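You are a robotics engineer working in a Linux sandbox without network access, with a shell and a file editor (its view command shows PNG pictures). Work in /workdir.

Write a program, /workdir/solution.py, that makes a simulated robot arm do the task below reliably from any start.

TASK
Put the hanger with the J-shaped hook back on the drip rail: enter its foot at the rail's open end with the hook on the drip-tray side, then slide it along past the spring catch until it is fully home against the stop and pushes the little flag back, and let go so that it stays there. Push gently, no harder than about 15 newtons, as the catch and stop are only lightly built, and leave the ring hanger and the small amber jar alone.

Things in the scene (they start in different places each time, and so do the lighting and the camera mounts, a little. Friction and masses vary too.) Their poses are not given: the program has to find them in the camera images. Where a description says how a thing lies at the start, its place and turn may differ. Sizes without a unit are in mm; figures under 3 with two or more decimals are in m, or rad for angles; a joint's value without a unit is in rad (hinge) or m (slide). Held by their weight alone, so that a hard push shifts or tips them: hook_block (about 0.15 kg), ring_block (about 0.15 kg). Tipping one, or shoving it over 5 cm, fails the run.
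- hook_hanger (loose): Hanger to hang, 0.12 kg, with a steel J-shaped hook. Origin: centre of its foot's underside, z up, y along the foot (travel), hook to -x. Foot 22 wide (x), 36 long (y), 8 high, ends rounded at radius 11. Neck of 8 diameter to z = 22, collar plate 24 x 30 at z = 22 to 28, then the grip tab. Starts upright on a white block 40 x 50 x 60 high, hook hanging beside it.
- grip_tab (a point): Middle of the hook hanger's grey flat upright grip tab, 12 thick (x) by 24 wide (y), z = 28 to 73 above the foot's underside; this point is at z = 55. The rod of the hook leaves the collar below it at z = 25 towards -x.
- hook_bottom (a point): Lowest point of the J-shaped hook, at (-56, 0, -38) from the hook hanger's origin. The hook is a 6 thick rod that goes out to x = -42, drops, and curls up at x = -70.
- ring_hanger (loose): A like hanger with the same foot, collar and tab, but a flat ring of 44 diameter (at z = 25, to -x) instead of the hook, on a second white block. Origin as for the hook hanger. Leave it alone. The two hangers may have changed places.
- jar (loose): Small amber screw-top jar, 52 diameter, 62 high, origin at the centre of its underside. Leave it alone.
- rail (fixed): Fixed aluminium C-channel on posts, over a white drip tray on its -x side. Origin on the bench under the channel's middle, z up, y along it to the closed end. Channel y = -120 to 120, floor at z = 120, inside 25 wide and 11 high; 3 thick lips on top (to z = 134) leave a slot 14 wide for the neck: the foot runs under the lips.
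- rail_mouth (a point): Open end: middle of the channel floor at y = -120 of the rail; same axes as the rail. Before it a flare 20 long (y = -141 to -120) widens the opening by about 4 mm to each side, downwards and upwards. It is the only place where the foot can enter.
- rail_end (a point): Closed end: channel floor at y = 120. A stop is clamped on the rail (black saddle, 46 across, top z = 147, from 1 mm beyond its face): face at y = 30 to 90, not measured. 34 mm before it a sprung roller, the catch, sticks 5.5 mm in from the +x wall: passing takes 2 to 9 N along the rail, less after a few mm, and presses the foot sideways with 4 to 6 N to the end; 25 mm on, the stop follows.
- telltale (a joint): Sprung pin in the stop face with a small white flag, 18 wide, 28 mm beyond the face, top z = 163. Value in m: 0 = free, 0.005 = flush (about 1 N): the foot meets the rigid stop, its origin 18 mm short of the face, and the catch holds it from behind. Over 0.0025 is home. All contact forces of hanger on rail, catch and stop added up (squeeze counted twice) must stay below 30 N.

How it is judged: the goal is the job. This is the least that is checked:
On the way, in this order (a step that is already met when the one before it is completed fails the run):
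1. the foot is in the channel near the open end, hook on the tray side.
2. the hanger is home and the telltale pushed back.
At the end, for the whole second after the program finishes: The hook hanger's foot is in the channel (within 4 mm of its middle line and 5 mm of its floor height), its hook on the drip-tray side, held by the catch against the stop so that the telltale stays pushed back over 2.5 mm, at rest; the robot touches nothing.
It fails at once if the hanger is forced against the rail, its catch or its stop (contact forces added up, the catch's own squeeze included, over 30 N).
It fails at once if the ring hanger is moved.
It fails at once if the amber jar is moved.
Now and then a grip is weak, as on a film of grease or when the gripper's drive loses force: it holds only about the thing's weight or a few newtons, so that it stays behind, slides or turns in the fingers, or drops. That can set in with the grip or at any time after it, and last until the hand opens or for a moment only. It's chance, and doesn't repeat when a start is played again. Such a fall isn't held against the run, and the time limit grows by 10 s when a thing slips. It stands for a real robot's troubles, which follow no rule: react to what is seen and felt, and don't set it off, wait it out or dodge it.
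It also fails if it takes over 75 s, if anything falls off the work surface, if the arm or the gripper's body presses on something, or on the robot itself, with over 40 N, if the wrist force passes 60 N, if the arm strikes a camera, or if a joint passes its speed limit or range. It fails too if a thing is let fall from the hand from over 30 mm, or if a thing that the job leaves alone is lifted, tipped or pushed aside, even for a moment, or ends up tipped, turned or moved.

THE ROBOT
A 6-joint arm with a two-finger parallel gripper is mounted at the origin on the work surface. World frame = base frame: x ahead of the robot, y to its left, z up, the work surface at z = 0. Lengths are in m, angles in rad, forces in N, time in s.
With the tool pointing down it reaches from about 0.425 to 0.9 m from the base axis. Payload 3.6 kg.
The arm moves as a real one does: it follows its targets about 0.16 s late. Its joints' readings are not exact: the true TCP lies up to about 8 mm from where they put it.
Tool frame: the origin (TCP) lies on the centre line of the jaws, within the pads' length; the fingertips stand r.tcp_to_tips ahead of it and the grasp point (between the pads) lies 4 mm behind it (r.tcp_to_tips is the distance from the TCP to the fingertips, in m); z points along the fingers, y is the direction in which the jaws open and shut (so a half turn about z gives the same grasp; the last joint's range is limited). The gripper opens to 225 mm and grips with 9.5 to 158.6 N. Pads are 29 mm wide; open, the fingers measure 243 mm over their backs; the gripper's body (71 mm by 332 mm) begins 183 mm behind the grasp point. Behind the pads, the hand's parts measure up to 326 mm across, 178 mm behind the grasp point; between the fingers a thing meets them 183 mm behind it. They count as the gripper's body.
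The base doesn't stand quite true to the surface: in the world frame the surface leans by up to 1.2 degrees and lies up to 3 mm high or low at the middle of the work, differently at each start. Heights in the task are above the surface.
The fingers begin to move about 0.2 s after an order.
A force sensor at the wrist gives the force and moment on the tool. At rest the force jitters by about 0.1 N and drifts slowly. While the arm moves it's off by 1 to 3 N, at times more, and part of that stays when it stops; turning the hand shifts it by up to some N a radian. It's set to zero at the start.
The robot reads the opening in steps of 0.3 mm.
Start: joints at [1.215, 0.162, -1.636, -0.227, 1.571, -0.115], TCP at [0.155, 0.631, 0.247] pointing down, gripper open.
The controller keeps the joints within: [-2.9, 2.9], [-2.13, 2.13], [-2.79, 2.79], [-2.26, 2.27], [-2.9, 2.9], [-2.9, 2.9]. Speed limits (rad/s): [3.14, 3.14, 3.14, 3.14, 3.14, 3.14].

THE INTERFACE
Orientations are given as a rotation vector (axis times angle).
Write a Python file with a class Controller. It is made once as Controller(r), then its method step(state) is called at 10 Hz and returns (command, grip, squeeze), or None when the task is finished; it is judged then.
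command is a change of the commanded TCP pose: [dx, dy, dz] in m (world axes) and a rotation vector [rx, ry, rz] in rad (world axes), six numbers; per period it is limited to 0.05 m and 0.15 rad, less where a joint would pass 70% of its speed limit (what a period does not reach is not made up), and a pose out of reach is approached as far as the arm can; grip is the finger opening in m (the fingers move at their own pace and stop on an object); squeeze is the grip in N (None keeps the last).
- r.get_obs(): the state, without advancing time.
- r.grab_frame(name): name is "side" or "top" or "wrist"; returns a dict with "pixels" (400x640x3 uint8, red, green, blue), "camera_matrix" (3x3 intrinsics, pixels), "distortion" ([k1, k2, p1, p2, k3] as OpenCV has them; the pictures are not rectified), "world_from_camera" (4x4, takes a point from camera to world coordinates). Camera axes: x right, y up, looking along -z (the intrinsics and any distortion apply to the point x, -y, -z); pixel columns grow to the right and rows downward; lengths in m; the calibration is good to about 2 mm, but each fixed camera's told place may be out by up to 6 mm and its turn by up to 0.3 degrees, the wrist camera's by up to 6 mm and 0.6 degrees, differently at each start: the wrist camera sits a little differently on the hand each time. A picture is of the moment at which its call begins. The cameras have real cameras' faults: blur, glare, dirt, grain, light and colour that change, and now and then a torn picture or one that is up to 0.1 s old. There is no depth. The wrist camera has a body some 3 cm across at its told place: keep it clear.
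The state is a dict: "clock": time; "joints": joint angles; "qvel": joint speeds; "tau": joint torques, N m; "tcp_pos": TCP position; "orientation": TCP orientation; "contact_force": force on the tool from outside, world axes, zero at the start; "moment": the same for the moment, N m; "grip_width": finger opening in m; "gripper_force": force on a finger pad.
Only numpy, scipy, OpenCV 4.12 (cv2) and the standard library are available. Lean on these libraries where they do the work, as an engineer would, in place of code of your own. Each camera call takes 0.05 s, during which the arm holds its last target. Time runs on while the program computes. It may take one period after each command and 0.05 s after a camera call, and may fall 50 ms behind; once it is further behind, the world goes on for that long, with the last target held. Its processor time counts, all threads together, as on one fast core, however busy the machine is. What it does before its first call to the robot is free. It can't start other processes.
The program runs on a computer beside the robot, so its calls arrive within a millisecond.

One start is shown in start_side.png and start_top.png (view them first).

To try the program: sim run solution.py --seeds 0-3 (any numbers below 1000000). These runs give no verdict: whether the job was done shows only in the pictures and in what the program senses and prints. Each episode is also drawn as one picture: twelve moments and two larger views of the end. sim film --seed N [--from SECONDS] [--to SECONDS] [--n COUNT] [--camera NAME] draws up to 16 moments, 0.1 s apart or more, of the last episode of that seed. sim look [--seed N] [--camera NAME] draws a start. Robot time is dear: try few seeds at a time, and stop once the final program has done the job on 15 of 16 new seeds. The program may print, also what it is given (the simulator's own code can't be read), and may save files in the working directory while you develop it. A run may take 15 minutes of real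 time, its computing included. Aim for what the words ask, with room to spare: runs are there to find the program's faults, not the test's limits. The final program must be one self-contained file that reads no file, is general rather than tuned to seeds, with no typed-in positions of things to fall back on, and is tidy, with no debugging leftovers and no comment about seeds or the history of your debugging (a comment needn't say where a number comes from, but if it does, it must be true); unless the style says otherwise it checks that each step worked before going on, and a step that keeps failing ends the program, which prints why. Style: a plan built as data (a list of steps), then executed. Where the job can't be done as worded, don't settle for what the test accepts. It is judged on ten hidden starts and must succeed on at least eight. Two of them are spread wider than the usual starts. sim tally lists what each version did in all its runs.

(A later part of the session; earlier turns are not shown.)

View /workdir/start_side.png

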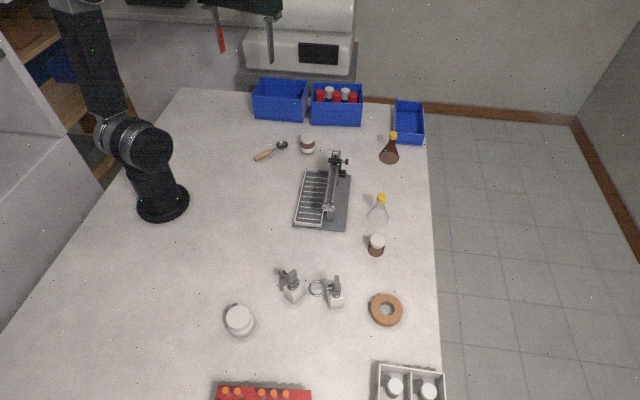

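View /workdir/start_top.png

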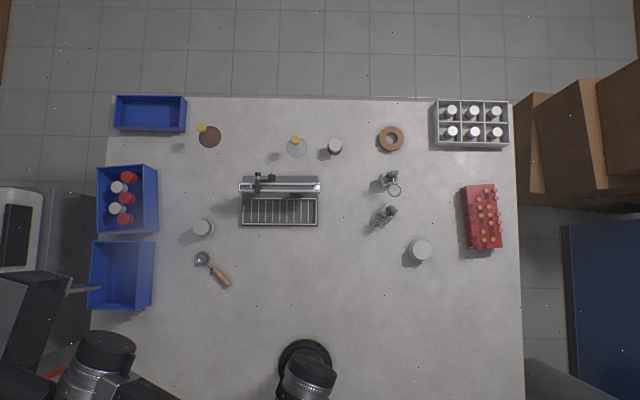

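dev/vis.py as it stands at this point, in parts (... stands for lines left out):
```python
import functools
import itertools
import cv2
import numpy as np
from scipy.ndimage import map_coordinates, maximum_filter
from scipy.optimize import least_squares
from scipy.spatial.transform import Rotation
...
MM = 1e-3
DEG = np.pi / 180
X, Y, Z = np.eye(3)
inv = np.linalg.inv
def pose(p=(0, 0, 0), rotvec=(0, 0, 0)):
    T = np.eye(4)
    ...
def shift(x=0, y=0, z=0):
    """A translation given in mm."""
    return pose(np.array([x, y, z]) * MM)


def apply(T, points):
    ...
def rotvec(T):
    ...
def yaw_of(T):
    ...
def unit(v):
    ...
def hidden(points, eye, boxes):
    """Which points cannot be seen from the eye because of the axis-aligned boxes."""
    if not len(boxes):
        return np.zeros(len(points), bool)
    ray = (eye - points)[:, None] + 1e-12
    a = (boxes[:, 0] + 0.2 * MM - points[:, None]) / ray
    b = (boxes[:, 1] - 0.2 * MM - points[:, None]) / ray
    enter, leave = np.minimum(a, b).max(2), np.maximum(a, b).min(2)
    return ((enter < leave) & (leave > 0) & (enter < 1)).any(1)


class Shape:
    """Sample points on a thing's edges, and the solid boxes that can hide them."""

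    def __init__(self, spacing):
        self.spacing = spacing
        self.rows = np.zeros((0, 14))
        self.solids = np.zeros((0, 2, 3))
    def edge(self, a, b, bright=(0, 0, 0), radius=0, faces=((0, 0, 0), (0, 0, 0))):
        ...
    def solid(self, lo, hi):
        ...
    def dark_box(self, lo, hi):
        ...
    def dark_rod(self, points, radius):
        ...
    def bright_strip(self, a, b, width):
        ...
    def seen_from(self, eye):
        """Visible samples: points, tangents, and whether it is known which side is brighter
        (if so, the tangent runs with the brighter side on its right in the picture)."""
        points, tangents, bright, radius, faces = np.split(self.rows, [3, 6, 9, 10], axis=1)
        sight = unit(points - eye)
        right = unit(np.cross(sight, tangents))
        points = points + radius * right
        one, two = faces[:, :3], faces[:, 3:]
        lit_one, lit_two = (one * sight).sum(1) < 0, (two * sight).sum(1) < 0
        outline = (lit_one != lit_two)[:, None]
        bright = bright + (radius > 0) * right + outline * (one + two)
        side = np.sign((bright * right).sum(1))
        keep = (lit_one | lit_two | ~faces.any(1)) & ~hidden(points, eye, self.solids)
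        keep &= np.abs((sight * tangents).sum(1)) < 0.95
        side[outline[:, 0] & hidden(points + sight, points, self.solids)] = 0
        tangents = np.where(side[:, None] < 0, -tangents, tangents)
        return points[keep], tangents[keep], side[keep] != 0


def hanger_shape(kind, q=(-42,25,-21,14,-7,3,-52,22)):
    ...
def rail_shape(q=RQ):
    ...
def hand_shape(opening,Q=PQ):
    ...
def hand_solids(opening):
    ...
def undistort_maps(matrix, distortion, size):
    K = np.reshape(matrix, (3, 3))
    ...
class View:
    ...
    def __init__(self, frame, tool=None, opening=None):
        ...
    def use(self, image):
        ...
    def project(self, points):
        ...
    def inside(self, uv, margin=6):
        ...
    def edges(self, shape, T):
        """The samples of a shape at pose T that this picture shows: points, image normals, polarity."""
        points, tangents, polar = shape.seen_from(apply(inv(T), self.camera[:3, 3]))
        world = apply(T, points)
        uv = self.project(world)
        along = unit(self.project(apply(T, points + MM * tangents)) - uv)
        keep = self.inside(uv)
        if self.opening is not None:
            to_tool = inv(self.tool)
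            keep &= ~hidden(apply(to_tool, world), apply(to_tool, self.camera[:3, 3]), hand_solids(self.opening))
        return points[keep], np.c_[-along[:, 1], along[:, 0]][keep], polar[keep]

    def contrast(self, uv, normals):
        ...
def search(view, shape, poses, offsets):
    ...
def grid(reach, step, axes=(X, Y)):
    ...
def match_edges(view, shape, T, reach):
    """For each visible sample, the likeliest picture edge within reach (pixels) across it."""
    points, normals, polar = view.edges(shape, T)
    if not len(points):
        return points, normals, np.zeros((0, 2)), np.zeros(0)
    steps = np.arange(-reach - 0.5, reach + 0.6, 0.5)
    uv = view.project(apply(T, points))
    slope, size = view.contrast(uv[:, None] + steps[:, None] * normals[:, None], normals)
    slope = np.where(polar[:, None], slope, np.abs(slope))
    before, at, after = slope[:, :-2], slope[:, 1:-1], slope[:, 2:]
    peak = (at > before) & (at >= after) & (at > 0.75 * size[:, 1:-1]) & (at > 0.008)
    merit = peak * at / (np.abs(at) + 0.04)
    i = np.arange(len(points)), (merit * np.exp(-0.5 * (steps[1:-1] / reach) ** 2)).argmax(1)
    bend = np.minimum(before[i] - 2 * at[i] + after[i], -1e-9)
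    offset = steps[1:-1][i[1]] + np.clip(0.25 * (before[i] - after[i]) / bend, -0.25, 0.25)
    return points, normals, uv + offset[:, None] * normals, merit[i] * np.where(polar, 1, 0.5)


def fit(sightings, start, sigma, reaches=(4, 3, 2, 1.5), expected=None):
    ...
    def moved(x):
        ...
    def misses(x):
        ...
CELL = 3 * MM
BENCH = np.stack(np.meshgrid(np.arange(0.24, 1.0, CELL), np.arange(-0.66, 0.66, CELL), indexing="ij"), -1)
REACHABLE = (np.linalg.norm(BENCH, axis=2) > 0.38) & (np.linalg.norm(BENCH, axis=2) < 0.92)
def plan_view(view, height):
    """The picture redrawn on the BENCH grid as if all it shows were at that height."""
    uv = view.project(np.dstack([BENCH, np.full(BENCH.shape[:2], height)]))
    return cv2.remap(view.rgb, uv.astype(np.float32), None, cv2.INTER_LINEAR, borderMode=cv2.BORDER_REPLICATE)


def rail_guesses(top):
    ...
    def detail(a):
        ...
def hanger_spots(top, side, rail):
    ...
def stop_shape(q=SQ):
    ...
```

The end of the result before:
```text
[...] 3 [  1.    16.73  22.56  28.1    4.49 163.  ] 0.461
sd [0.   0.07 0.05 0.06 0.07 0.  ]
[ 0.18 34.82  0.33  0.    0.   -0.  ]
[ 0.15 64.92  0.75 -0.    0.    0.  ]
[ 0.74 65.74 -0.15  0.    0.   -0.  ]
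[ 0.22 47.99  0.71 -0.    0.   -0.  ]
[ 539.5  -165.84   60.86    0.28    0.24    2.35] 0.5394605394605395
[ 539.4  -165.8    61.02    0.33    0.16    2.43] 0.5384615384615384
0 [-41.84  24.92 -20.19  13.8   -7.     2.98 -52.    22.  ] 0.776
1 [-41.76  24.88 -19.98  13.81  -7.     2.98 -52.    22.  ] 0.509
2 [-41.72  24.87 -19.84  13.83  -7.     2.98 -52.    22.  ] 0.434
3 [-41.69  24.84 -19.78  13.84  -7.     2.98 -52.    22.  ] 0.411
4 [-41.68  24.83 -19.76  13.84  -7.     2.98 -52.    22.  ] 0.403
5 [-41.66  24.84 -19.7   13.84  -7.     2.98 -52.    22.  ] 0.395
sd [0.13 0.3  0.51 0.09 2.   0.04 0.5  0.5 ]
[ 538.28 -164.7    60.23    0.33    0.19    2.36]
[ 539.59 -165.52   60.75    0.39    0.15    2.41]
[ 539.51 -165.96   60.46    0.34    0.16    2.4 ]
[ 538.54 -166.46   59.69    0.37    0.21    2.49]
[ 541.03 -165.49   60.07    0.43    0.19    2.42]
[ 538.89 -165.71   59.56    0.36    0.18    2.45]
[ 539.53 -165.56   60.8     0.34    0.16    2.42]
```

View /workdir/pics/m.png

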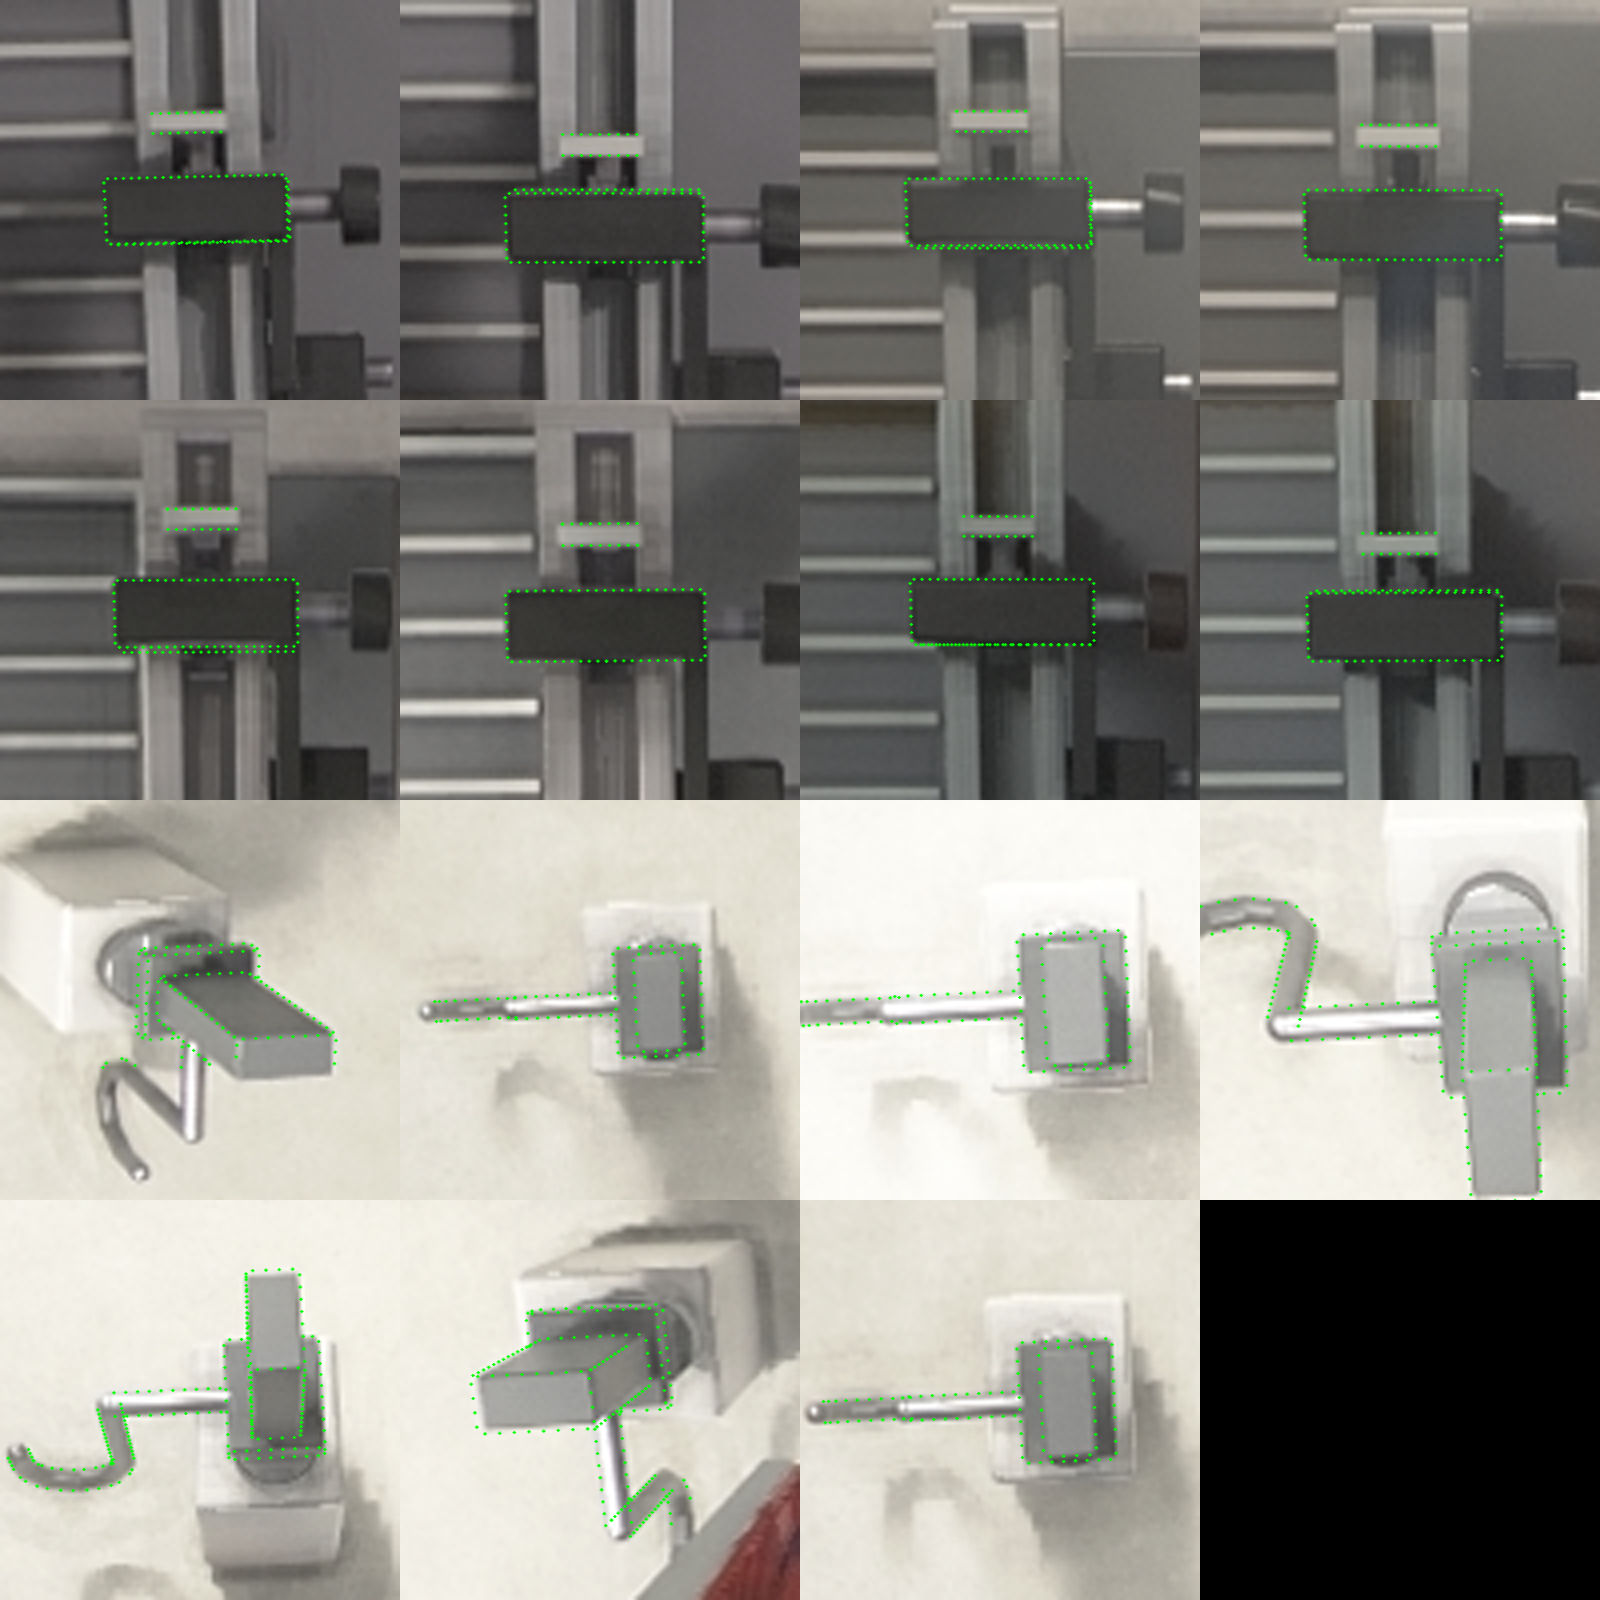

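```bash
cd /workdir; cat > solution.py <<'E'
"""Put the J-hook hanger back on the drip rail.

The fixed cameras say roughly where things are. The wrist camera, calibrated against the
gripper's own pads, then measures them by fitting edge models. The foot is slid home under
force control. PLAN, at the end of the file, lists the steps and where each falls back to.
"""
import collections
import functools
import itertools

import cv2
import numpy as np
from scipy.ndimage import maximum_filter
from scipy.optimize import least_squares
from scipy.spatial.transform import Rotation

cv2.setNumThreads(1)
MM = 1e-3
DEG = np.pi / 180
X, Y, Z = np.eye(3)
WORLD = np.eye(4)
inv, norm = np.linalg.inv, np.linalg.norm

# Lengths in mm, along the rail or up from the hanger's underside.
GRASP_HEIGHT = 42       # TCP over the foot's underside: the fingertips clear collar and rod
FOOT_HEIGHT = 121.5     # underside of the foot when it is midway between floor and lips
BEFORE_MOUTH = -164     # the foot's nose is just clear of the flare
IN_CHANNEL = -100       # the whole foot is under the lips
HOME = -18              # from the stop's face
CATCH = -54             # from the stop's face: the nose is about to meet the roller
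BLOCK_HEIGHT = 60
JAW_GAP = 44            # opening with which the tab is approached and left

# Forces in N.
SQUEEZE = 50
LIGHT_SQUEEZE = 10
PUSH_LIMIT = 13
HOME_PUSH = 5


# ---------------------------------------------------------------- poses (4x4, in m)

def pose(p=(0, 0, 0), rotvec=(0, 0, 0)):
    T = np.eye(4)
    T[:3, :3] = cv2.Rodrigues(np.array(rotvec, float))[0]
    T[:3, 3] = p
    return T


def shift(x=0, y=0, z=0):
    """A translation given in mm."""
    return pose(np.array([x, y, z]) * MM)


def turn(axis, degrees):
    return pose(rotvec=axis * degrees * DEG)


def apply(T, points):
    return points @ T[:3, :3].T + T[:3, 3]


def rotvec(T):
    return Rotation.from_matrix(T[:3, :3]).as_rotvec()


def offset(A, B):
    """B as seen from A: mm along and degrees about A's axes."""
    T = inv(A) @ B
    return np.r_[T[:3, 3] / MM, rotvec(T) / DEG]


def unit(v):
    return v / (norm(v, axis=-1, keepdims=True) + 1e-12)


def grid(reach, step, axes=(X, Y)):
    """Displacements (m) of up to reach (mm) either way along each of the axes."""
    ticks = np.arange(-reach, reach + step / 2, step) * MM
    return np.array(list(itertools.product(ticks, repeat=len(axes)))) @ np.array(axes)


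# The tool pointing down a frame's z, jaws along its x, wrist camera on its +y side.
DOWN = turn(unit(X + Y), 180)


# ---------------------------------------------------------------- edge models (built in mm)

def hidden(points, eye, boxes):
    """Which points cannot be seen from the eye because of the axis-aligned boxes."""
    ray = (eye - points)[:, None] + 1e-12
    a = (boxes[:, 0] + 0.2 * MM - points[:, None]) / ray
    b = (boxes[:, 1] - 0.2 * MM - points[:, None]) / ray
    enter, leave = np.minimum(a, b).max(2), np.maximum(a, b).min(2)
    return ((enter < leave) & (leave > 0) & (enter < 1)).any(1)


class Shape:
    """Sample points on a thing's edges, and the solid boxes that can hide them."""

    def __init__(self, spacing):
        self.spacing = spacing
        self.rows = np.zeros((0, 16))
        self.solids = np.zeros((0, 2, 3))

    def edge(self, a, b, bright=(0, 0, 0), radius=0, faces=((0, 0, 0), (0, 0, 0))):
        a, b = np.array(a, float), np.array(b, float)
        n = max(1, round(norm(b - a) / self.spacing))
        points = a + (np.arange(n)[:, None] + 0.5) / n * (b - a)
        rest = np.r_[unit(b - a), bright, radius * MM, np.ravel(faces)]
        self.rows = np.vstack([self.rows, np.c_[points * MM, np.tile(rest, (n, 1))]])

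    def solid(self, lo, hi):
        self.solids = np.vstack([self.solids, np.sort([[lo, hi]], axis=1) * MM])

    def dark_box(self, lo, hi):
        self.solid(lo, hi)
        for i, j, k in ((0, 1, 2), (1, 2, 0), (2, 0, 1)):
            for sj, sk in itertools.product((-1, 1), repeat=2):
                a = np.array(lo, float)
                a[j], a[k] = (hi if sj > 0 else lo)[j], (hi if sk > 0 else lo)[k]
                b = a.copy()
                b[i] = hi[i]
                self.edge(a, b, faces=(sj * np.eye(3)[j], sk * np.eye(3)[k]))

    def dark_rod(self, points, radius):
        for a, b in zip(points[:-1], points[1:]):
            self.edge(a, b, radius=radius)
            self.edge(b, a, radius=radius)

    def bright_strip(self, a, b, width):
        side = unit(np.cross(np.subtract(b, a), Z))
        for s in (side, -side):
            self.edge(a + s * width / 2, b + s * width / 2, bright=-s)

    def seen_from(self, eye):
        """Visible samples: points, tangents, and whether it is known which side is brighter
        (if so, the tangent runs with the brighter side on its right in the picture)."""
        points, tangents, bright, radius, one, two = np.split(self.rows, [3, 6, 9, 10, 13], axis=1)
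        sight = unit(points - eye)
        right = unit(np.cross(sight, tangents))
        points = points + radius * right
        sees_one, sees_two = (one * sight).sum(1) < 0, (two * sight).sum(1) < 0
        outline = (sees_one != sees_two) & ~hidden(points + sight, points, self.solids)
        bright = bright + (radius > 0) * right + outline[:, None] * (one + two)
        side = np.sign((bright * right).sum(1))
        keep = (sees_one | sees_two | ~one.any(1)) & ~hidden(points, eye, self.solids)
        keep &= np.abs((sight * tangents).sum(1)) < 0.95
        return points[keep], np.where(side[:, None] < 0, -tangents, tangents)[keep], side[keep] != 0


def hanger_shape(rod, radius):
    s = Shape(spacing=3)
    s.dark_box((-6, -12, 28), (6, 12, 73))
    s.dark_box((-12, -15, 22), (12, 15, 28))
    s.dark_rod([(-12, 0, 25)] + rod, radius)
    return s


def hook_shape():
    bend = [(-56 + 14 * np.cos(a), 0, -20.3 - 14 * np.sin(a)) for a in np.linspace(0, np.pi, 7)]
    return hanger_shape([(-42, 0, 25)] + bend + [(-70, 0, -7)], 3)


def ring_shape():
    return hanger_shape([(-52 + 22 * np.cos(a), 22 * np.sin(a), 25) for a in np.linspace(0, 2 * np.pi, 11)], 2.5)


def rail_shape():
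    """Channel, base plate, and the tray's rim and ribs; what the stop may cover is left out."""
    s = Shape(spacing=6)
    s.solid((-15.5, -120, 117), (15.5, 120, 120))
    s.solid((-20, -141, 113), (20, -120, 116))
    s.solid((-115, -129, 5), (-111, 129, 26))
    s.solid((-24, 30, 115), (50, 120, 147))
    s.solid((16, -20, 115), (45, 30, 140))
    s.solid((-15, -105, 5), (15, -65, 117))
    for k in (-1, 1):
        s.solid((k * 7, -120, 131), (k * 15.5, 120, 134))
        s.solid((k * 8.5, -141, 134), (k * 19, -120, 136))
        s.edge((k * 7, -118, 134), (k * 7, 26, 134), bright=k * X)
        s.edge((k * 15.5, -118, 134), (k * 15.5, -22 if k > 0 else 26, 134), bright=-k * X)
        s.edge((k * 8.1, -139, 137.6), (k * 8.1, -122, 134.4), bright=k * X)
        s.edge((0, -141, 116.4), (k * 7, -141, 116.4), bright=-Y)
        s.edge((-10, k * 135.6, 4.5), (54, k * 135.6, 4.5), bright=k * Y)
        s.bright_strip((-110, k * 127, 26.4), (-22, k * 127, 26.4), 4.7)
    s.edge((60.3, -130, 4.5), (60.3, 130, 4.5), bright=X)
    s.bright_strip((-112.6, -126, 26.4), (-112.6, 126, 26.4), 4.7)
    for y in -99 + 24.8 * np.arange(9):
        s.bright_strip((-100, y, 15), (-28, y, 15), 4.6)
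    return s


def stop_shape(saddle=True, flag=True):
    """In the rail's axes, with y counted from the stop's face and the telltale free."""
    s = Shape(spacing=1.5)
    if saddle:
        s.dark_box((-22.7, 1, 134), (22.7, 16.8, 147))
    if flag:
        s.bright_strip((-9, 28.1, 163), (9, 28.1, 163), 4.5)
    return s


def hand_shape(opening):
    """The outlines of the two pads and the edge of the gripper's body, in the tool frame."""
    s = Shape(spacing=4)
    for k, far, root, tip in ((-1, -13.4, -95.4, 6.6), (1, -12.7, -94.6, 5.4)):
        face = k * opening / MM / 2
        back = face + k * 2.4
        s.edge((far, face, -88), (far, face, 4), bright=-X)
        s.edge((-10, face, tip), (10, face, tip), bright=Z)
        s.edge((14.5, back, -88), (14.5, back, 4), bright=X)
        s.edge((-10, back, root), (10, back, root), bright=-Z)
    s.edge((34.5, -30, -194.9), (34.5, 80, -194.9), bright=X)
    return s


def hand_solids(opening):
    y = opening / MM / 2
    return MM * np.array([[(-16, y, -190), (16, y + 13, 9)], [(-16, -y - 13, -190), (16, -y, 9)],
                          [(-45, -170, -260), (45, 170, -180)]])


HOOK, RING, RAIL = hook_shape(), ring_shape(), rail_shape()
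STOP, SADDLE, FLAG = stop_shape(), stop_shape(flag=False), stop_shape(saddle=False)


# ---------------------------------------------------------------- pictures and model fitting

@functools.lru_cache
def undistort_maps(matrix, distortion, size):
    K = np.reshape(matrix, (3, 3))
    return cv2.initUndistortRectifyMap(K, np.array(distortion), None, K, size, cv2.CV_32FC1)


class View:
    """An undistorted picture with its camera's pose (x right, y down, z ahead). For a wrist
    picture, tool is the hand's pose and hand lists the boxes with which it blocks the view."""

    def __init__(self, frame, channel_weights=(1 / 3, 1 / 3, 1 / 3)):
        self.K = frame["camera_matrix"]
        maps = undistort_maps(tuple(self.K.ravel()), tuple(frame["distortion"]), frame["pixels"].shape[1::-1])
        self.rgb = cv2.remap(frame["pixels"], *maps, cv2.INTER_CUBIC, borderMode=cv2.BORDER_REPLICATE)
        self.camera = frame["world_from_camera"] @ np.diag([1, -1, -1, 1])
        self.tool, self.hand = WORLD, np.zeros((0, 2, 3))
        grey = cv2.transform(self.rgb.astype(np.float32), np.array([channel_weights]))
        grey = np.log(cv2.GaussianBlur(grey, (0, 0), 0.7) + 30)
        self.gx = cv2.Sobel(grey, cv2.CV_32F, 1, 0, scale=1 / 8)
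        self.gy = cv2.Sobel(grey, cv2.CV_32F, 0, 1, scale=1 / 8)

    def project(self, points):
        p = apply(inv(self.camera), points)
        return p[..., :2] / p[..., 2:] * self.K.diagonal()[:2] + self.K[:2, 2]

    def shows(self, points):
        uv, to_tool = self.project(points), inv(self.tool)
        inside = ((uv > 6) & (uv < np.array(self.gx.shape[::-1]) - 7)).all(1)
        return inside & ~hidden(apply(to_tool, points), apply(to_tool, self.camera[:3, 3]), self.hand)

    def edges(self, shape, T):
        """The samples of a shape at pose T that this picture shows: points, image normals, polarity."""
        points, tangents, polar = shape.seen_from(apply(inv(T), self.camera[:3, 3]))
        along = unit(self.project(apply(T, points + MM * tangents)) - self.project(apply(T, points)))
        keep = self.shows(apply(T, points))
        return points[keep], np.c_[-along[:, 1], along[:, 0]][keep], polar[keep]

    def slopes(self, uv, normals):
        """The brightness slope along each sample's normal, and its full size; uv is (samples, places, 2)."""
        uv, normals = uv.astype(np.float32), normals.astype(np.float32)
        gx, gy = (cv2.remap(g, uv, None, cv2.INTER_LINEAR) for g in (self.gx, self.gy))
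        return gx * normals[:, :1] + gy * normals[:, 1:], cv2.magnitude(gx, gy)


def search(view, shape, poses, moves, every=1):
    """Try each pose with each small displacement; returns the best (score, pose)."""
    best = (0.0, poses[0])
    for T in poses:
        points, normals, polar = view.edges(shape, T)
        if polar.sum() < 10:
            continue
        points, normals = points[polar][::every], normals[polar][::every]
        near = view.project(apply(T, points)[:, None] + np.vstack([0 * X, np.eye(3) * MM])).astype(np.float32)
        uv = near[:, :1] + (moves / MM).astype(np.float32) @ (near[:, 1:] - near[:, :1])
        slope, size = view.slopes(uv, normals)
        scores = (slope / (size + 0.02)).sum(0) / (len(points) + 20 / every)
        if scores.max() > best[0]:
            best = (scores.max(), pose(moves[scores.argmax()]) @ T)
    return best


Matches = collections.namedtuple("Matches", "points normals found merit polar")


def match_edges(view, shape, T, reach):
    """For each visible sample, the likeliest picture edge within reach (pixels) across it."""
    points, normals, polar = view.edges(shape, T)
    if not len(points):
        return Matches(points, normals, normals, np.zeros(0), polar)
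    steps = np.arange(-reach - 0.5, reach + 0.6, 0.5)
    uv = view.project(apply(T, points))
    slope, size = view.slopes(uv[:, None] + steps[:, None] * normals[:, None], normals)
    slope = np.where(polar[:, None], slope, np.abs(slope))
    before, at, after = slope[:, :-2], slope[:, 1:-1], slope[:, 2:]
    peak = (at > before) & (at >= after) & (at > 0.75 * size[:, 1:-1]) & (at > 0.008)
    merit = peak * at / (np.abs(at) + 0.04)
    i = np.arange(len(points)), (merit * np.exp(-0.5 * (steps[1:-1] / reach) ** 2)).argmax(1)
    bend = np.minimum(before[i] - 2 * at[i] + after[i], -1e-9)
    across = steps[1:-1][i[1]] + np.clip(0.25 * (before[i] - after[i]) / bend, -0.25, 0.25)
    return Matches(points, normals, uv + across[:, None] * normals, merit[i] * np.where(polar, 1, 0.5), polar)


def fit(views, shape, start, sigma, expected=None, reaches=(3, 2, 1.5), on_tool=False):
    """Refine a shape's pose (in the world, or on the tool) on the edges in the views. sigma is how
    far (mm and degrees, own axes) it may lie from the expected pose, by default the start.
    Returns the pose and the share of the model's outline that was found where it puts it."""
    expected = start if expected is None else expected
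    frames = [view.tool if on_tool else WORLD for view in views]
    x = offset(expected, start) / sigma

    def moved(x):
        return expected @ pose(x[:3] * sigma[:3] * MM, x[3:] * sigma[3:] * DEG)

    def misses(x):
        T = moved(x)
        return np.concatenate([((view.project(apply(frame @ T, m.points)) - m.found) * m.normals).sum(1)
                               for view, frame, m in zip(views, frames, matches)])

    for reach in reaches:
        matches = [match_edges(view, shape, frame @ moved(x), reach) for view, frame in zip(views, frames)]
        merit = np.concatenate([m.merit for m in matches])
        if np.count_nonzero(merit) < 12:
            return start, 0.0
        weight = np.sqrt(merit / (1 + (misses(x) / (0.4 * reach)) ** 2))
        x = x + least_squares(lambda d: np.r_[weight * misses(x + d), 0.5 * (x + d)], np.zeros(6),
                              method="lm", ftol=1e-3).x
    polar = np.concatenate([m.polar for m in matches])
    return moved(x), np.sum(polar & (merit > 0) & (np.abs(misses(x)) < 1)) / max(polar.sum(), 20)


def fit_upright(view, shape, near):
    """A hanger standing, at any turn, within 2 cm of the pose near: (pose, share of outline found)."""
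    _, T = search(view, shape, [near @ turn(Z, a) for a in range(0, 360, 8)], grid(20, 2), every=2)
    _, T = search(view, shape, [T @ turn(Z, a) for a in range(-9, 10, 3)], grid(4, 1))
    return fit([view], shape, T, (10, 10, 4, 1, 1, 10))


# ---------------------------------------------------------------- first look, from the fixed cameras

CELL = 3 * MM
BENCH = np.stack(np.meshgrid(np.arange(0.24, 1.0, CELL), np.arange(-0.66, 0.66, CELL), indexing="ij"), -1)
REACHABLE = (norm(BENCH, axis=2) > 0.38) & (norm(BENCH, axis=2) < 0.88)


def plan_view(view, height):
    """The picture redrawn on the BENCH grid as if all it shows were at that height."""
    uv = view.project(np.dstack([BENCH, np.full(REACHABLE.shape, height)])).astype(np.float32)
    return cv2.remap(view.rgb.astype(np.float32), uv, None, cv2.INTER_LINEAR, borderMode=cv2.BORDER_REPLICATE)


def rough_rail(top):
    """Match a drawing of the plate and tray at every turn, then try the edge model on the best
    matches. Returns (score, pose)."""
    half, middle = 64, -30
    x, y = np.meshgrid(*[np.arange(-half, half + 1) * CELL / MM] * 2, indexing="ij")
    x += middle
    drawing = np.ones(x.shape, np.float32)
    drawing[(x > -118) & (x < 60) & (np.abs(y) < 135)] = 0.35
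    tray = (x > -115) & (x < -18) & (np.abs(y) < 130)
    drawing[tray & ((x < -110) | (np.abs(y) > 125) | (np.abs((y + 12.4) % 24.8 - 12.4) < 2))] = 1
    drawing[(np.abs(x) < 22) & (np.abs(y) < 125)] = 0.65

    def detail(a):
        return cv2.GaussianBlur(a, (0, 0), 0.8) - 0.85 * cv2.GaussianBlur(a, (0, 0), 5)

    image = detail(np.log(plan_view(top, 0.02).max(2) + 30))
    image = cv2.copyMakeBorder(image, *[half] * 4, cv2.BORDER_REPLICATE)
    found = []
    for angle in range(0, 360, 4):
        turned = cv2.warpAffine(drawing, cv2.getRotationMatrix2D((half, half), angle, 1), x.shape, borderValue=1)
        score = cv2.matchTemplate(image, detail(turned), cv2.TM_CCOEFF_NORMED) * REACHABLE
        at = np.unravel_index(score.argmax(), score.shape)
        found.append((score[at], pose([*BENCH[at], 0]) @ turn(Z, angle) @ shift(x=-middle)))
    found.sort(key=lambda f: -f[0])
    return search(top, RAIL, [T @ turn(Z, a) for _, T in found[:5] for a in (-1, 1)], grid(28, 2), every=3)


def hanger_spots(top, side, rail):
    """Places, likeliest first, where both fixed cameras see a small dark grey thing at tab height
    with bare bench around it."""
    x, y, _ = apply(inv(rail), np.dstack([BENCH, 0 * REACHABLE])).transpose(2, 0, 1) / MM
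    on_rail = (x > -125) & (x < 65) & (y > -150) & (y < 170)
    votes = []
    for view in (top, side):
        rgb = cv2.GaussianBlur(plan_view(view, 0.1), (0, 0), 1.3)
        rgb = np.log(rgb / np.median(rgb[REACHABLE], axis=0) + 0.2)
        colour = np.ptp(rgb - cv2.blur(rgb, (61, 61)), axis=2)
        dark = cv2.morphologyEx(rgb.max(2), cv2.MORPH_BLACKHAT, np.ones((15, 15), np.uint8))
        clutter = ((colour > 0.2) | (dark > 0.25)) & ~on_rail
        bare = 1 - cv2.blur(clutter.astype(np.float32), (45, 45))
        votes.append(np.maximum(dark - colour, 0) * bare ** 3)
    vote = np.sqrt(votes[0] * (maximum_filter(votes[1], 7) + 0.02)) * (REACHABLE & ~on_rail)
    peaks = (vote == maximum_filter(vote, 13)) & (vote > 0.02)
    return list(BENCH[peaks][np.argsort(-vote[peaks])[:14]])


# ---------------------------------------------------------------- the arm

class StepFailed(Exception):
    """A step's check did not pass. resume names the step to go on from, if not the plan's fallback."""

    def __init__(self, why, resume=None):
        super().__init__(why)
        self.resume = resume


def require(condition, why, resume=None):
    if not condition:
        raise StepFailed(why, resume)


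class Arm:
    """Motion and sensing. Whatever takes time is a generator of one command per period."""

    def __init__(self, robot):
        self.robot = robot
        self.state = robot.get_obs()
        self.target = self.tool
        self.opening, self.squeeze = self.state["grip_width"], SQUEEZE
        self.mount_error = WORLD
        self.force_zero = np.zeros(3)
        self.carrying = False

    @property
    def tool(self):
        return pose(self.state["tcp_pos"], self.state["orientation"])

    @property
    def force(self):
        return self.state["contact_force"] - self.force_zero

    def look(self):
        """A wrist picture, with the camera's pose corrected for how it really sits on the hand."""
        self.state = self.robot.get_obs()
        view = View(self.robot.grab_frame("wrist"))
        view.tool, view.hand = self.tool, hand_solids(self.state["grip_width"])
        view.camera = view.tool @ inv(self.mount_error) @ inv(view.tool) @ view.camera
        return view

    def calibrate_camera(self):
        """Find the wrist camera's mounting error from where it sees the open hand; returns the fit's share."""
        self.state = self.robot.get_obs()
        hand, tool = hand_shape(self.state["grip_width"]), self.tool
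        views = [View(self.robot.grab_frame("wrist"), channel_weights=(0, 0.5, 0.5)) for _ in range(2)]
        for view in views:
            view.tool = tool
        _, T = search(views[0], hand, [tool @ shift(z=z) for z in (-4, 0, 4)], grid(9, 1, tool.T[:2, :3]))
        self.mount_error, share = fit(views, hand, inv(tool) @ T, (3, 3, 3, 0.4, 0.4, 0.4), WORLD,
                                      (6, 4, 3, 2, 2, 1.5), on_tool=True)
        return share

    def send(self, T):
        command = np.r_[T[:3, 3] - self.target[:3, 3], rotvec(T @ inv(self.target))]
        self.target = T
        yield command, self.opening, self.squeeze
        if self.carrying and self.state["grip_width"] < 8 * MM:
            self.carrying = False
            raise StepFailed("the hanger has left the fingers", "look for the lost hanger")

    def wait(self, periods):
        for _ in range(periods):
            yield from self.send(self.target)

    def move(self, T, speed=0.45, settle=4, guard=np.inf):
        """A smooth straight move, given up if the force changes by more than guard."""
        start, force = self.target, self.force
        travel, spin = T[:3, 3] - start[:3, 3], rotvec(T @ inv(start))
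        distance = norm(travel)
        seconds = max(1.5 * distance / speed, 1.3 * norm(spin), np.sqrt(3.2 * distance / speed * 0.45), 0.2)
        for u in np.linspace(0, 1, int(np.ceil(seconds * 10)) + 1)[1:]:
            u = u * u * (3 - 2 * u)
            between = pose(rotvec=u * spin) @ start
            between[:3, 3] = start[:3, 3] + u * travel
            yield from self.send(between)
            if norm(self.force - force) > guard:
                yield from self.send(pose(-0.003 * unit(travel)) @ self.tool)
                yield from self.wait(3)
                raise StepFailed("the hand ran into something")
        yield from self.wait(settle)
        if settle >= 4 and norm(offset(self.tool, self.target)[:3]) > 6:
            self.target = self.tool

    def rise(self, height, **how):
        """Straight up until the TCP is at least that high (m)."""
        if self.target[2, 3] < height - MM:
            yield from self.move(pose((height - self.target[2, 3]) * Z) @ self.target, **how)

    def zero_force(self):
        readings = []
        for _ in range(3):
            yield from self.wait(1)
            readings.append(self.state["contact_force"])
        self.force_zero = np.mean(readings, axis=0)

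    def set_jaws(self, opening, squeeze=SQUEEZE):
        """Open or shut (mm) and wait until the fingers have stopped."""
        self.opening, self.squeeze = opening * MM, squeeze
        self.carrying = False
        yield from self.wait(3)
        for _ in range(25):
            before = self.state["grip_width"]
            yield from self.wait(1)
            if abs(self.state["grip_width"] - before) < 0.4 * MM:
                break


# ---------------------------------------------------------------- the job

class Job:
    """What is known about the scene, and the actions that the plan's steps call."""

    def __init__(self, arm):
        self.arm = arm
        self.rail = None        # pose of the rail
        self.face = None        # y of the stop's face on the rail, mm
        self.spots = []         # places that may hold a hanger
        self.hanger = None      # pose of the hook hanger where it was last seen standing free
        self.held = None        # pose of the hook hanger in the tool frame

    # ---- finding things

    def survey(self):
        top, side = (View(self.arm.robot.grab_frame(name)) for name in ("top", "side"))
        score, self.rail = rough_rail(top)
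        self.spots = hanger_spots(top, side, self.rail)
        yield from self.arm.wait(1)
        require(score > 0.3, "no rail in the top picture")
        require(self.spots, "no hanger in the fixed cameras' pictures")

    def calibrate(self):
        yield from self.arm.move(self.rail @ shift(0, -25, 250) @ DOWN)
        require(self.arm.calibrate_camera() > 0.5, "the pads cannot be made out in the wrist picture")

    def measure_rail(self):
        yield from self.arm.wait(1)
        views = [self.arm.look() for _ in range(2)]
        poses = [self.rail @ shift(z=z) @ turn(Z, a) for z in (-8, 0, 8) for a in (-1.5, 0, 1.5)]
        _, T = search(views[0], RAIL, poses, grid(30, 2), every=3)
        T, share = fit(views, RAIL, T, (10, 10, 10, 1.5, 1.5, 3), reaches=(4, 3, 3, 2, 1.5))
        require(share > 0.6, "the rail cannot be made out in the wrist picture")
        self.rail = T
        _, T = search(views[0], STOP, [self.rail @ shift(y=y) for y in range(30, 91, 10)], grid(5, 0.5, [T[:3, 1]]))
        T, share = fit(views, STOP, T, (1, 5, 0.5, 0.01, 0.01, 0.01))
        require(share > 0.4, "the stop cannot be made out on the rail")
        self.face = offset(self.rail, T)[1]

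    def on_bench(self, spot, height):
        """A pose over the spot, square to the bench (on which the rail stands), height mm above it."""
        x, y, _ = apply(inv(self.rail), np.r_[spot, 0]) / MM
        return self.rail @ shift(x, y, height)

    def find_hanger(self):
        """Look at the spots from a slant, from which hook and ring are easily told apart."""
        spots = list(self.spots)
        while spots:
            yield from self.arm.move(pose([*spots[0], 0.1]) @ turn(X, -22) @ DOWN @ shift(-45, -15, -130))
            view = self.arm.look()
            unseen = []
            for i, spot in enumerate(spots):
                near = self.on_bench(spot, BLOCK_HEIGHT)
                if i and not view.shows(grid(50, 50) + near[:3, 3] + 25 * MM * Z).all():
                    unseen.append(spot)
                    continue
                T, share = fit_upright(view, HOOK, near)
                if share > 0.55 and share > fit_upright(view, RING, near)[1] + 0.1:
                    self.hanger = T
                    return
            spots = unseen
        raise StepFailed("none of the things seen is the hook hanger")

    def measure_hanger(self):
        """Two views a sideways step apart give the height as well as the place."""
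        self.arm.opening = JAW_GAP * MM
        yield from self.arm.rise(self.hanger[2, 3] + 100 * MM, settle=0)
        views = []
        for station in (shift(100, -35, 120), shift(0, -15, 100)):
            yield from self.arm.move(self.hanger @ station @ DOWN, settle=5)
            views.append(self.arm.look())
        T = self.hanger
        _, T = search(views[1], HOOK, [T @ turn(Z, a) for a in range(-8, 9, 2)], grid(10, 1))
        _, T = search(views[0], HOOK, [T], grid(12, 1, [unit(T[:3, 3] - views[1].camera[:3, 3])]))
        level = self.rail.copy()
        level[:3, 3] = T[:3, 3]
        level = level @ turn(Z, offset(level, T)[5])
        T, share = fit(views, HOOK, T, (10, 10, 10, 0.5, 0.5, 10), level, (3, 2, 2, 1.5))
        require(share > 0.55, "the hook hanger cannot be made out from close by")
        self.hanger = T

    def see_held(self, view=None):
        """Where the hanger is in the fingers: (pose on the tool, share of outline found)."""
        view = view or self.arm.look()
        T, share = fit([view], HOOK, self.held, (0.7, 3, 0.5, 1.5, 0.2, 0.2), on_tool=True)
        return T, share

    # ---- handling

    def grasp(self):
        arm = self.arm
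        yield from arm.move(self.hanger @ shift(z=82) @ DOWN, settle=0)
        yield from arm.move(self.hanger @ shift(z=GRASP_HEIGHT) @ DOWN, speed=0.1, guard=6)
        yield from arm.set_jaws(0)
        require(abs(arm.state["grip_width"] / MM - 12) < 2, "the fingers did not shut on the tab")
        arm.carrying = True
        self.held = inv(shift(z=offset(self.hanger, arm.tool)[2]) @ DOWN)
        self.held, share = self.see_held()
        require(share > 0.4, "the hanger is not seen between the fingers")

    def lift(self):
        yield from self.arm.move(self.hanger @ shift(z=12) @ inv(self.held), speed=0.1, settle=3)
        T, share = self.see_held()
        require(share > 0.4 and abs(offset(self.held, T)[1]) < 1, "the hanger stayed behind")

    def foot_at(self, y, x=0, z=0):
        """The tool pose that holds the foot on the channel's middle line at y, or (x, z) off it."""
        return self.rail @ shift(x, y, FOOT_HEIGHT + z) @ inv(self.held)

    def carry(self):
        over = self.foot_at(BEFORE_MOUTH, z=70)
        yield from self.arm.rise(over[2, 3], speed=0.25, settle=0)
        yield from self.arm.move(over, speed=0.3, settle=0)
        yield from self.arm.move(self.foot_at(BEFORE_MOUTH - 2, z=8), speed=0.15, guard=5)

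    def line_up(self):
        """Measure rail and hanger in the same pictures, so that the arm's own errors cancel."""
        yield from self.arm.wait(1)
        views = [self.arm.look() for _ in range(2)]
        T, share = fit(views, RAIL, self.rail, (3, 3, 2, 0.2, 0.2, 0.3))
        require(share > 0.5, "the rail's mouth cannot be made out")
        self.rail = T
        T, share = self.see_held(views[0])
        self.held = T
        yield from self.arm.move(self.foot_at(BEFORE_MOUTH), speed=0.1, guard=5, settle=2)
        yield from self.arm.zero_force()

    def slide(self, goal, speed, until_push=np.inf):
        """Move the foot along the rail to y = goal, giving way to side forces. Returns whether it
        was stopped on the way by a push of until_push."""
        arm = self.arm
        for _ in range(150):
            force = arm.force @ self.rail[:3, :3]
            y = offset(self.rail, arm.target @ self.held)[1]
            if -force[1] > until_push:
                return True
            if y > goal - 0.01:
                return False
            require(norm(force) < PUSH_LIMIT, "the foot is stuck")
            give = 0.04 * (force - np.clip(force, -1.5, 1.5))
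            ahead = min(goal - y, speed / 10 * np.clip(1.3 - norm(force) / 10, 0.2, 1))
            yield from arm.send(pose(self.rail[:3, :3] @ [give[0], ahead, give[2]] * MM) @ arm.target)
            self.see_held()
        raise StepFailed("the foot does not get on")

    def enter(self):
        yield from self.slide(IN_CHANNEL, 25)

    def run_to_catch(self):
        yield from self.slide(self.face + CATCH, 50)

    def push_home(self):
        yield from self.slide(self.face + HOME - 5, 12)
        stopped = yield from self.slide(self.face + HOME + 5, 4, until_push=HOME_PUSH)
        require(stopped, "the stop was not felt")
        yield from self.arm.wait(3)

    def let_go(self):
        yield from self.arm.set_jaws(JAW_GAP)
        yield from self.arm.move(self.rail @ shift(0, self.face - 40, 225) @ DOWN, speed=0.2)

    def check_home(self):
        yield from self.arm.wait(1)
        views = [self.arm.look() for _ in range(2)]
        stop, _ = fit(views, SADDLE, self.rail @ shift(y=self.face), (1, 3, 0.5, 0.01, 0.01, 0.01))
        _, T = search(views[0], FLAG, [stop @ shift(y=2.5)], grid(4, 0.25, [stop[:3, 1]]))
        self.hanger, share = fit(views, HOOK, stop @ shift(-1, HOME, 120), (2, 3, 1, 1, 2, 3))
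        print(offset(stop, T)[1], offset(stop, self.hanger), share)


Step = collections.namedtuple("Step", "name action fallback")

PLAN = [
    Step("survey the bench", Job.survey, "survey the bench"),
    Step("calibrate the wrist camera", Job.calibrate, "calibrate the wrist camera"),
    Step("measure the rail", Job.measure_rail, "measure the rail"),
    Step("find the hook hanger", Job.find_hanger, "find the hook hanger"),
    Step("measure the hanger", Job.measure_hanger, "find the hook hanger"),
    Step("grasp the tab", Job.grasp, None),
    Step("lift it off the block", Job.lift, None),
    Step("carry it to the rail", Job.carry, None),
    Step("line up with the mouth", Job.line_up, None),
    Step("enter the channel", Job.enter, None),
    Step("slide to the catch", Job.run_to_catch, None),
    Step("push it home", Job.push_home, None),
    Step("let go", Job.let_go, None),
    Step("check that it is home", Job.check_home, None),
]
TRIES = 3


class Controller:
    def __init__(self, r):
        self.arm = Arm(r)
        self.job = Job(self.arm)
        self.commands = self.execute(PLAN)

    def step(self, state):
        self.arm.state = state
        return next(self.commands, None)

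    def execute(self, plan):
        names = [step.name for step in plan]
        failures = collections.Counter()
        i = 0
        while i < len(plan):
            step = plan[i]
            try:
                yield from step.action(self.job)
                i += 1
            except StepFailed as failure:
                failures[step.name] += 1
                print(f"{self.arm.state['clock']:.1f} s, {step.name}: {failure}")
                resume = failure.resume or step.fallback
                if failures[step.name] >= TRIES or resume not in names:
                    print(f"Giving up: cannot {step.name}.")
                    return
                i = names.index(resume)
        print("The hanger is home.")
E
cat > dev/tail.py <<'E'

# ======== dev logging
import pickle,time,sys
np.set_printoptions(precision=2,suppress=True,linewidth=200)
LOG=[];FR=[];EV=[];CUR=[''];CT=[None]
_fit=fit
def fit(views,shape,start,*a,**k):
    T,sh=_fit(views,shape,start,*a,**k)
    nm=[n for n in ('HOOK','RING','RAIL','STOP','SADDLE','FLAG') if globals().get(n) is shape]
    EV.append('%.1f %-22s %s %s d=%s %.2f'%(CT[0].arm.state['clock'],CUR[0][:22],nm,offset(WORLD,T) if not k.get('on_tool') or not nm else offset(inv(DOWN),T),offset(start,T),sh))
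    return T,sh
class Rob:
    def __init__(s,r): s.r=r;s.tcp_to_tips=r.tcp_to_tips
    def get_obs(s): return s.r.get_obs()
    def grab_frame(s,n):
        o=s.r.get_obs();f=s.r.grab_frame(n);g=dict(f);g.update(obs=o,name=n,tag=CUR[0]);FR.append(g);return f
def _wrap(st):
    def act(job):
        CUR[0]=st.name;TL.append('%s@%.1f'%(st.name[:12],job.arm.state['clock']))
        return (yield from st.action(job))
    return st._replace(action=act)
TL=[]
PLAN=[_wrap(s) for s in PLAN]
_C=Controller
class Controller(_C):
    def __init__(s,r): CT[0]=s;super().__init__(Rob(r))
    def step(s,st):
        j=s.job;LOG.append(dict(st=dict(st),tag=CUR[0],target=s.arm.target,zero=s.arm.force_zero,rail=j.rail,held=j.held,face=j.face,mount=s.arm.mount_error))
        try: c=super().step(st)
        except Exception:
            import traceback;print(traceback.format_exc());c=None
        if c is None or (st['clock']>72 and len(LOG)%10==0):
            name='%05d'%(abs(FR[0]['world_from_camera'][:3,3].sum())*1e6%1e5)
            pickle.dump((FR,LOG,EV),open(f'data/r_{name}.pkl','wb'))
            if c is None:
                F=[(l['st']['contact_force']-l['zero'])@l['rail'][:3,:3] for l in LOG if l['tag'][:5] in('enter','slide','push ')]
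                print('ID',name,'| max|F|',np.abs(F).max(0) if F else None,'|',' '.join(TL))
        return c
E
cat > dev/go.sh <<'E'
cd /workdir; cat solution.py $2 dev/tail.py > dev/run.py; sim run dev/run.py --seeds $1 | grep -v "drawn, picture\|printed:" | sed 's/(forces smoothed.*limit)//'
E
cat > dev/show.py <<'E'
import sys;sys.path.insert(0,'.')
from solution import *
import pickle
np.set_printoptions(precision=2,suppress=True,linewidth=200)
FR,LOG,EV=pickle.load(open(f'data/r_{sys.argv[1]}.pkl','rb'))
a,b=(float(sys.argv[3]),float(sys.argv[4])) if len(sys.argv)>3 else (0,999)
if 'e' in sys.argv[2]: print('\n'.join(e for e in EV if a<=float(e.split()[0])<=b))
if 'f' in sys.argv[2]:
  for l in LOG:
    s=l['st']
    if l['held'] is not None and a<=s['clock']<=b:
        T=pose(s['tcp_pos'],s['orientation']);R=l['rail']@shift(0,l['face']-18,121.5)
        print('%.2f %-6s'%(s['clock'],l['tag'][:6]),offset(R,l['target']@l['held'])[:3],offset(R,T@l['held'])[:3],'F',(s['contact_force']-l['zero'])@R[:3,:3],'%.1f %.0f'%(s['grip_width']*1e3,s['gripper_force']))
E
bash dev/go.sh 1-2
```

```text
seed 1: ran (12.18 s, 0.48 s of it while the program computed)
  peaks : {'wrist_N': 10.32, 'joint_speed': 0.4}
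    10.9 s, grasp the tab: the fingers did not shut on the tab
    Giving up: cannot grasp the tab.
    ID 81978 | max|F| None | survey the b@0.0 calibrate th@0.5 measure the @2.9 find the hoo@3.1 measure the @6.3 grasp the ta@8.7
seed 2: stopped at 31.43 s: the program stopped with an error, or used up its computing time (31.43 s, 0.63 s of it while the program computed)
  peaks : {'wrist_N': 7.68, 'joint_speed': 0.31}
    Traceback (most recent call last):
      File "/workdir/dev/run.py", line 769, in step
        pickle.dump((FR,LOG,EV),open(f'data/r_{name}.pkl','wb'))
        ~~~~~~~~~~~^^^^^^^^^^^^^^^^^^^^^^^^^^^^^^^^^^^^^^^^^^^^^
    OSError: [Errno 27] File too large
    6.500000000000061 [ -1.71 -16.77 119.93  -0.35  -0.18   1.65] 0.27631578947368424
    The hanger is home.
2 run
```

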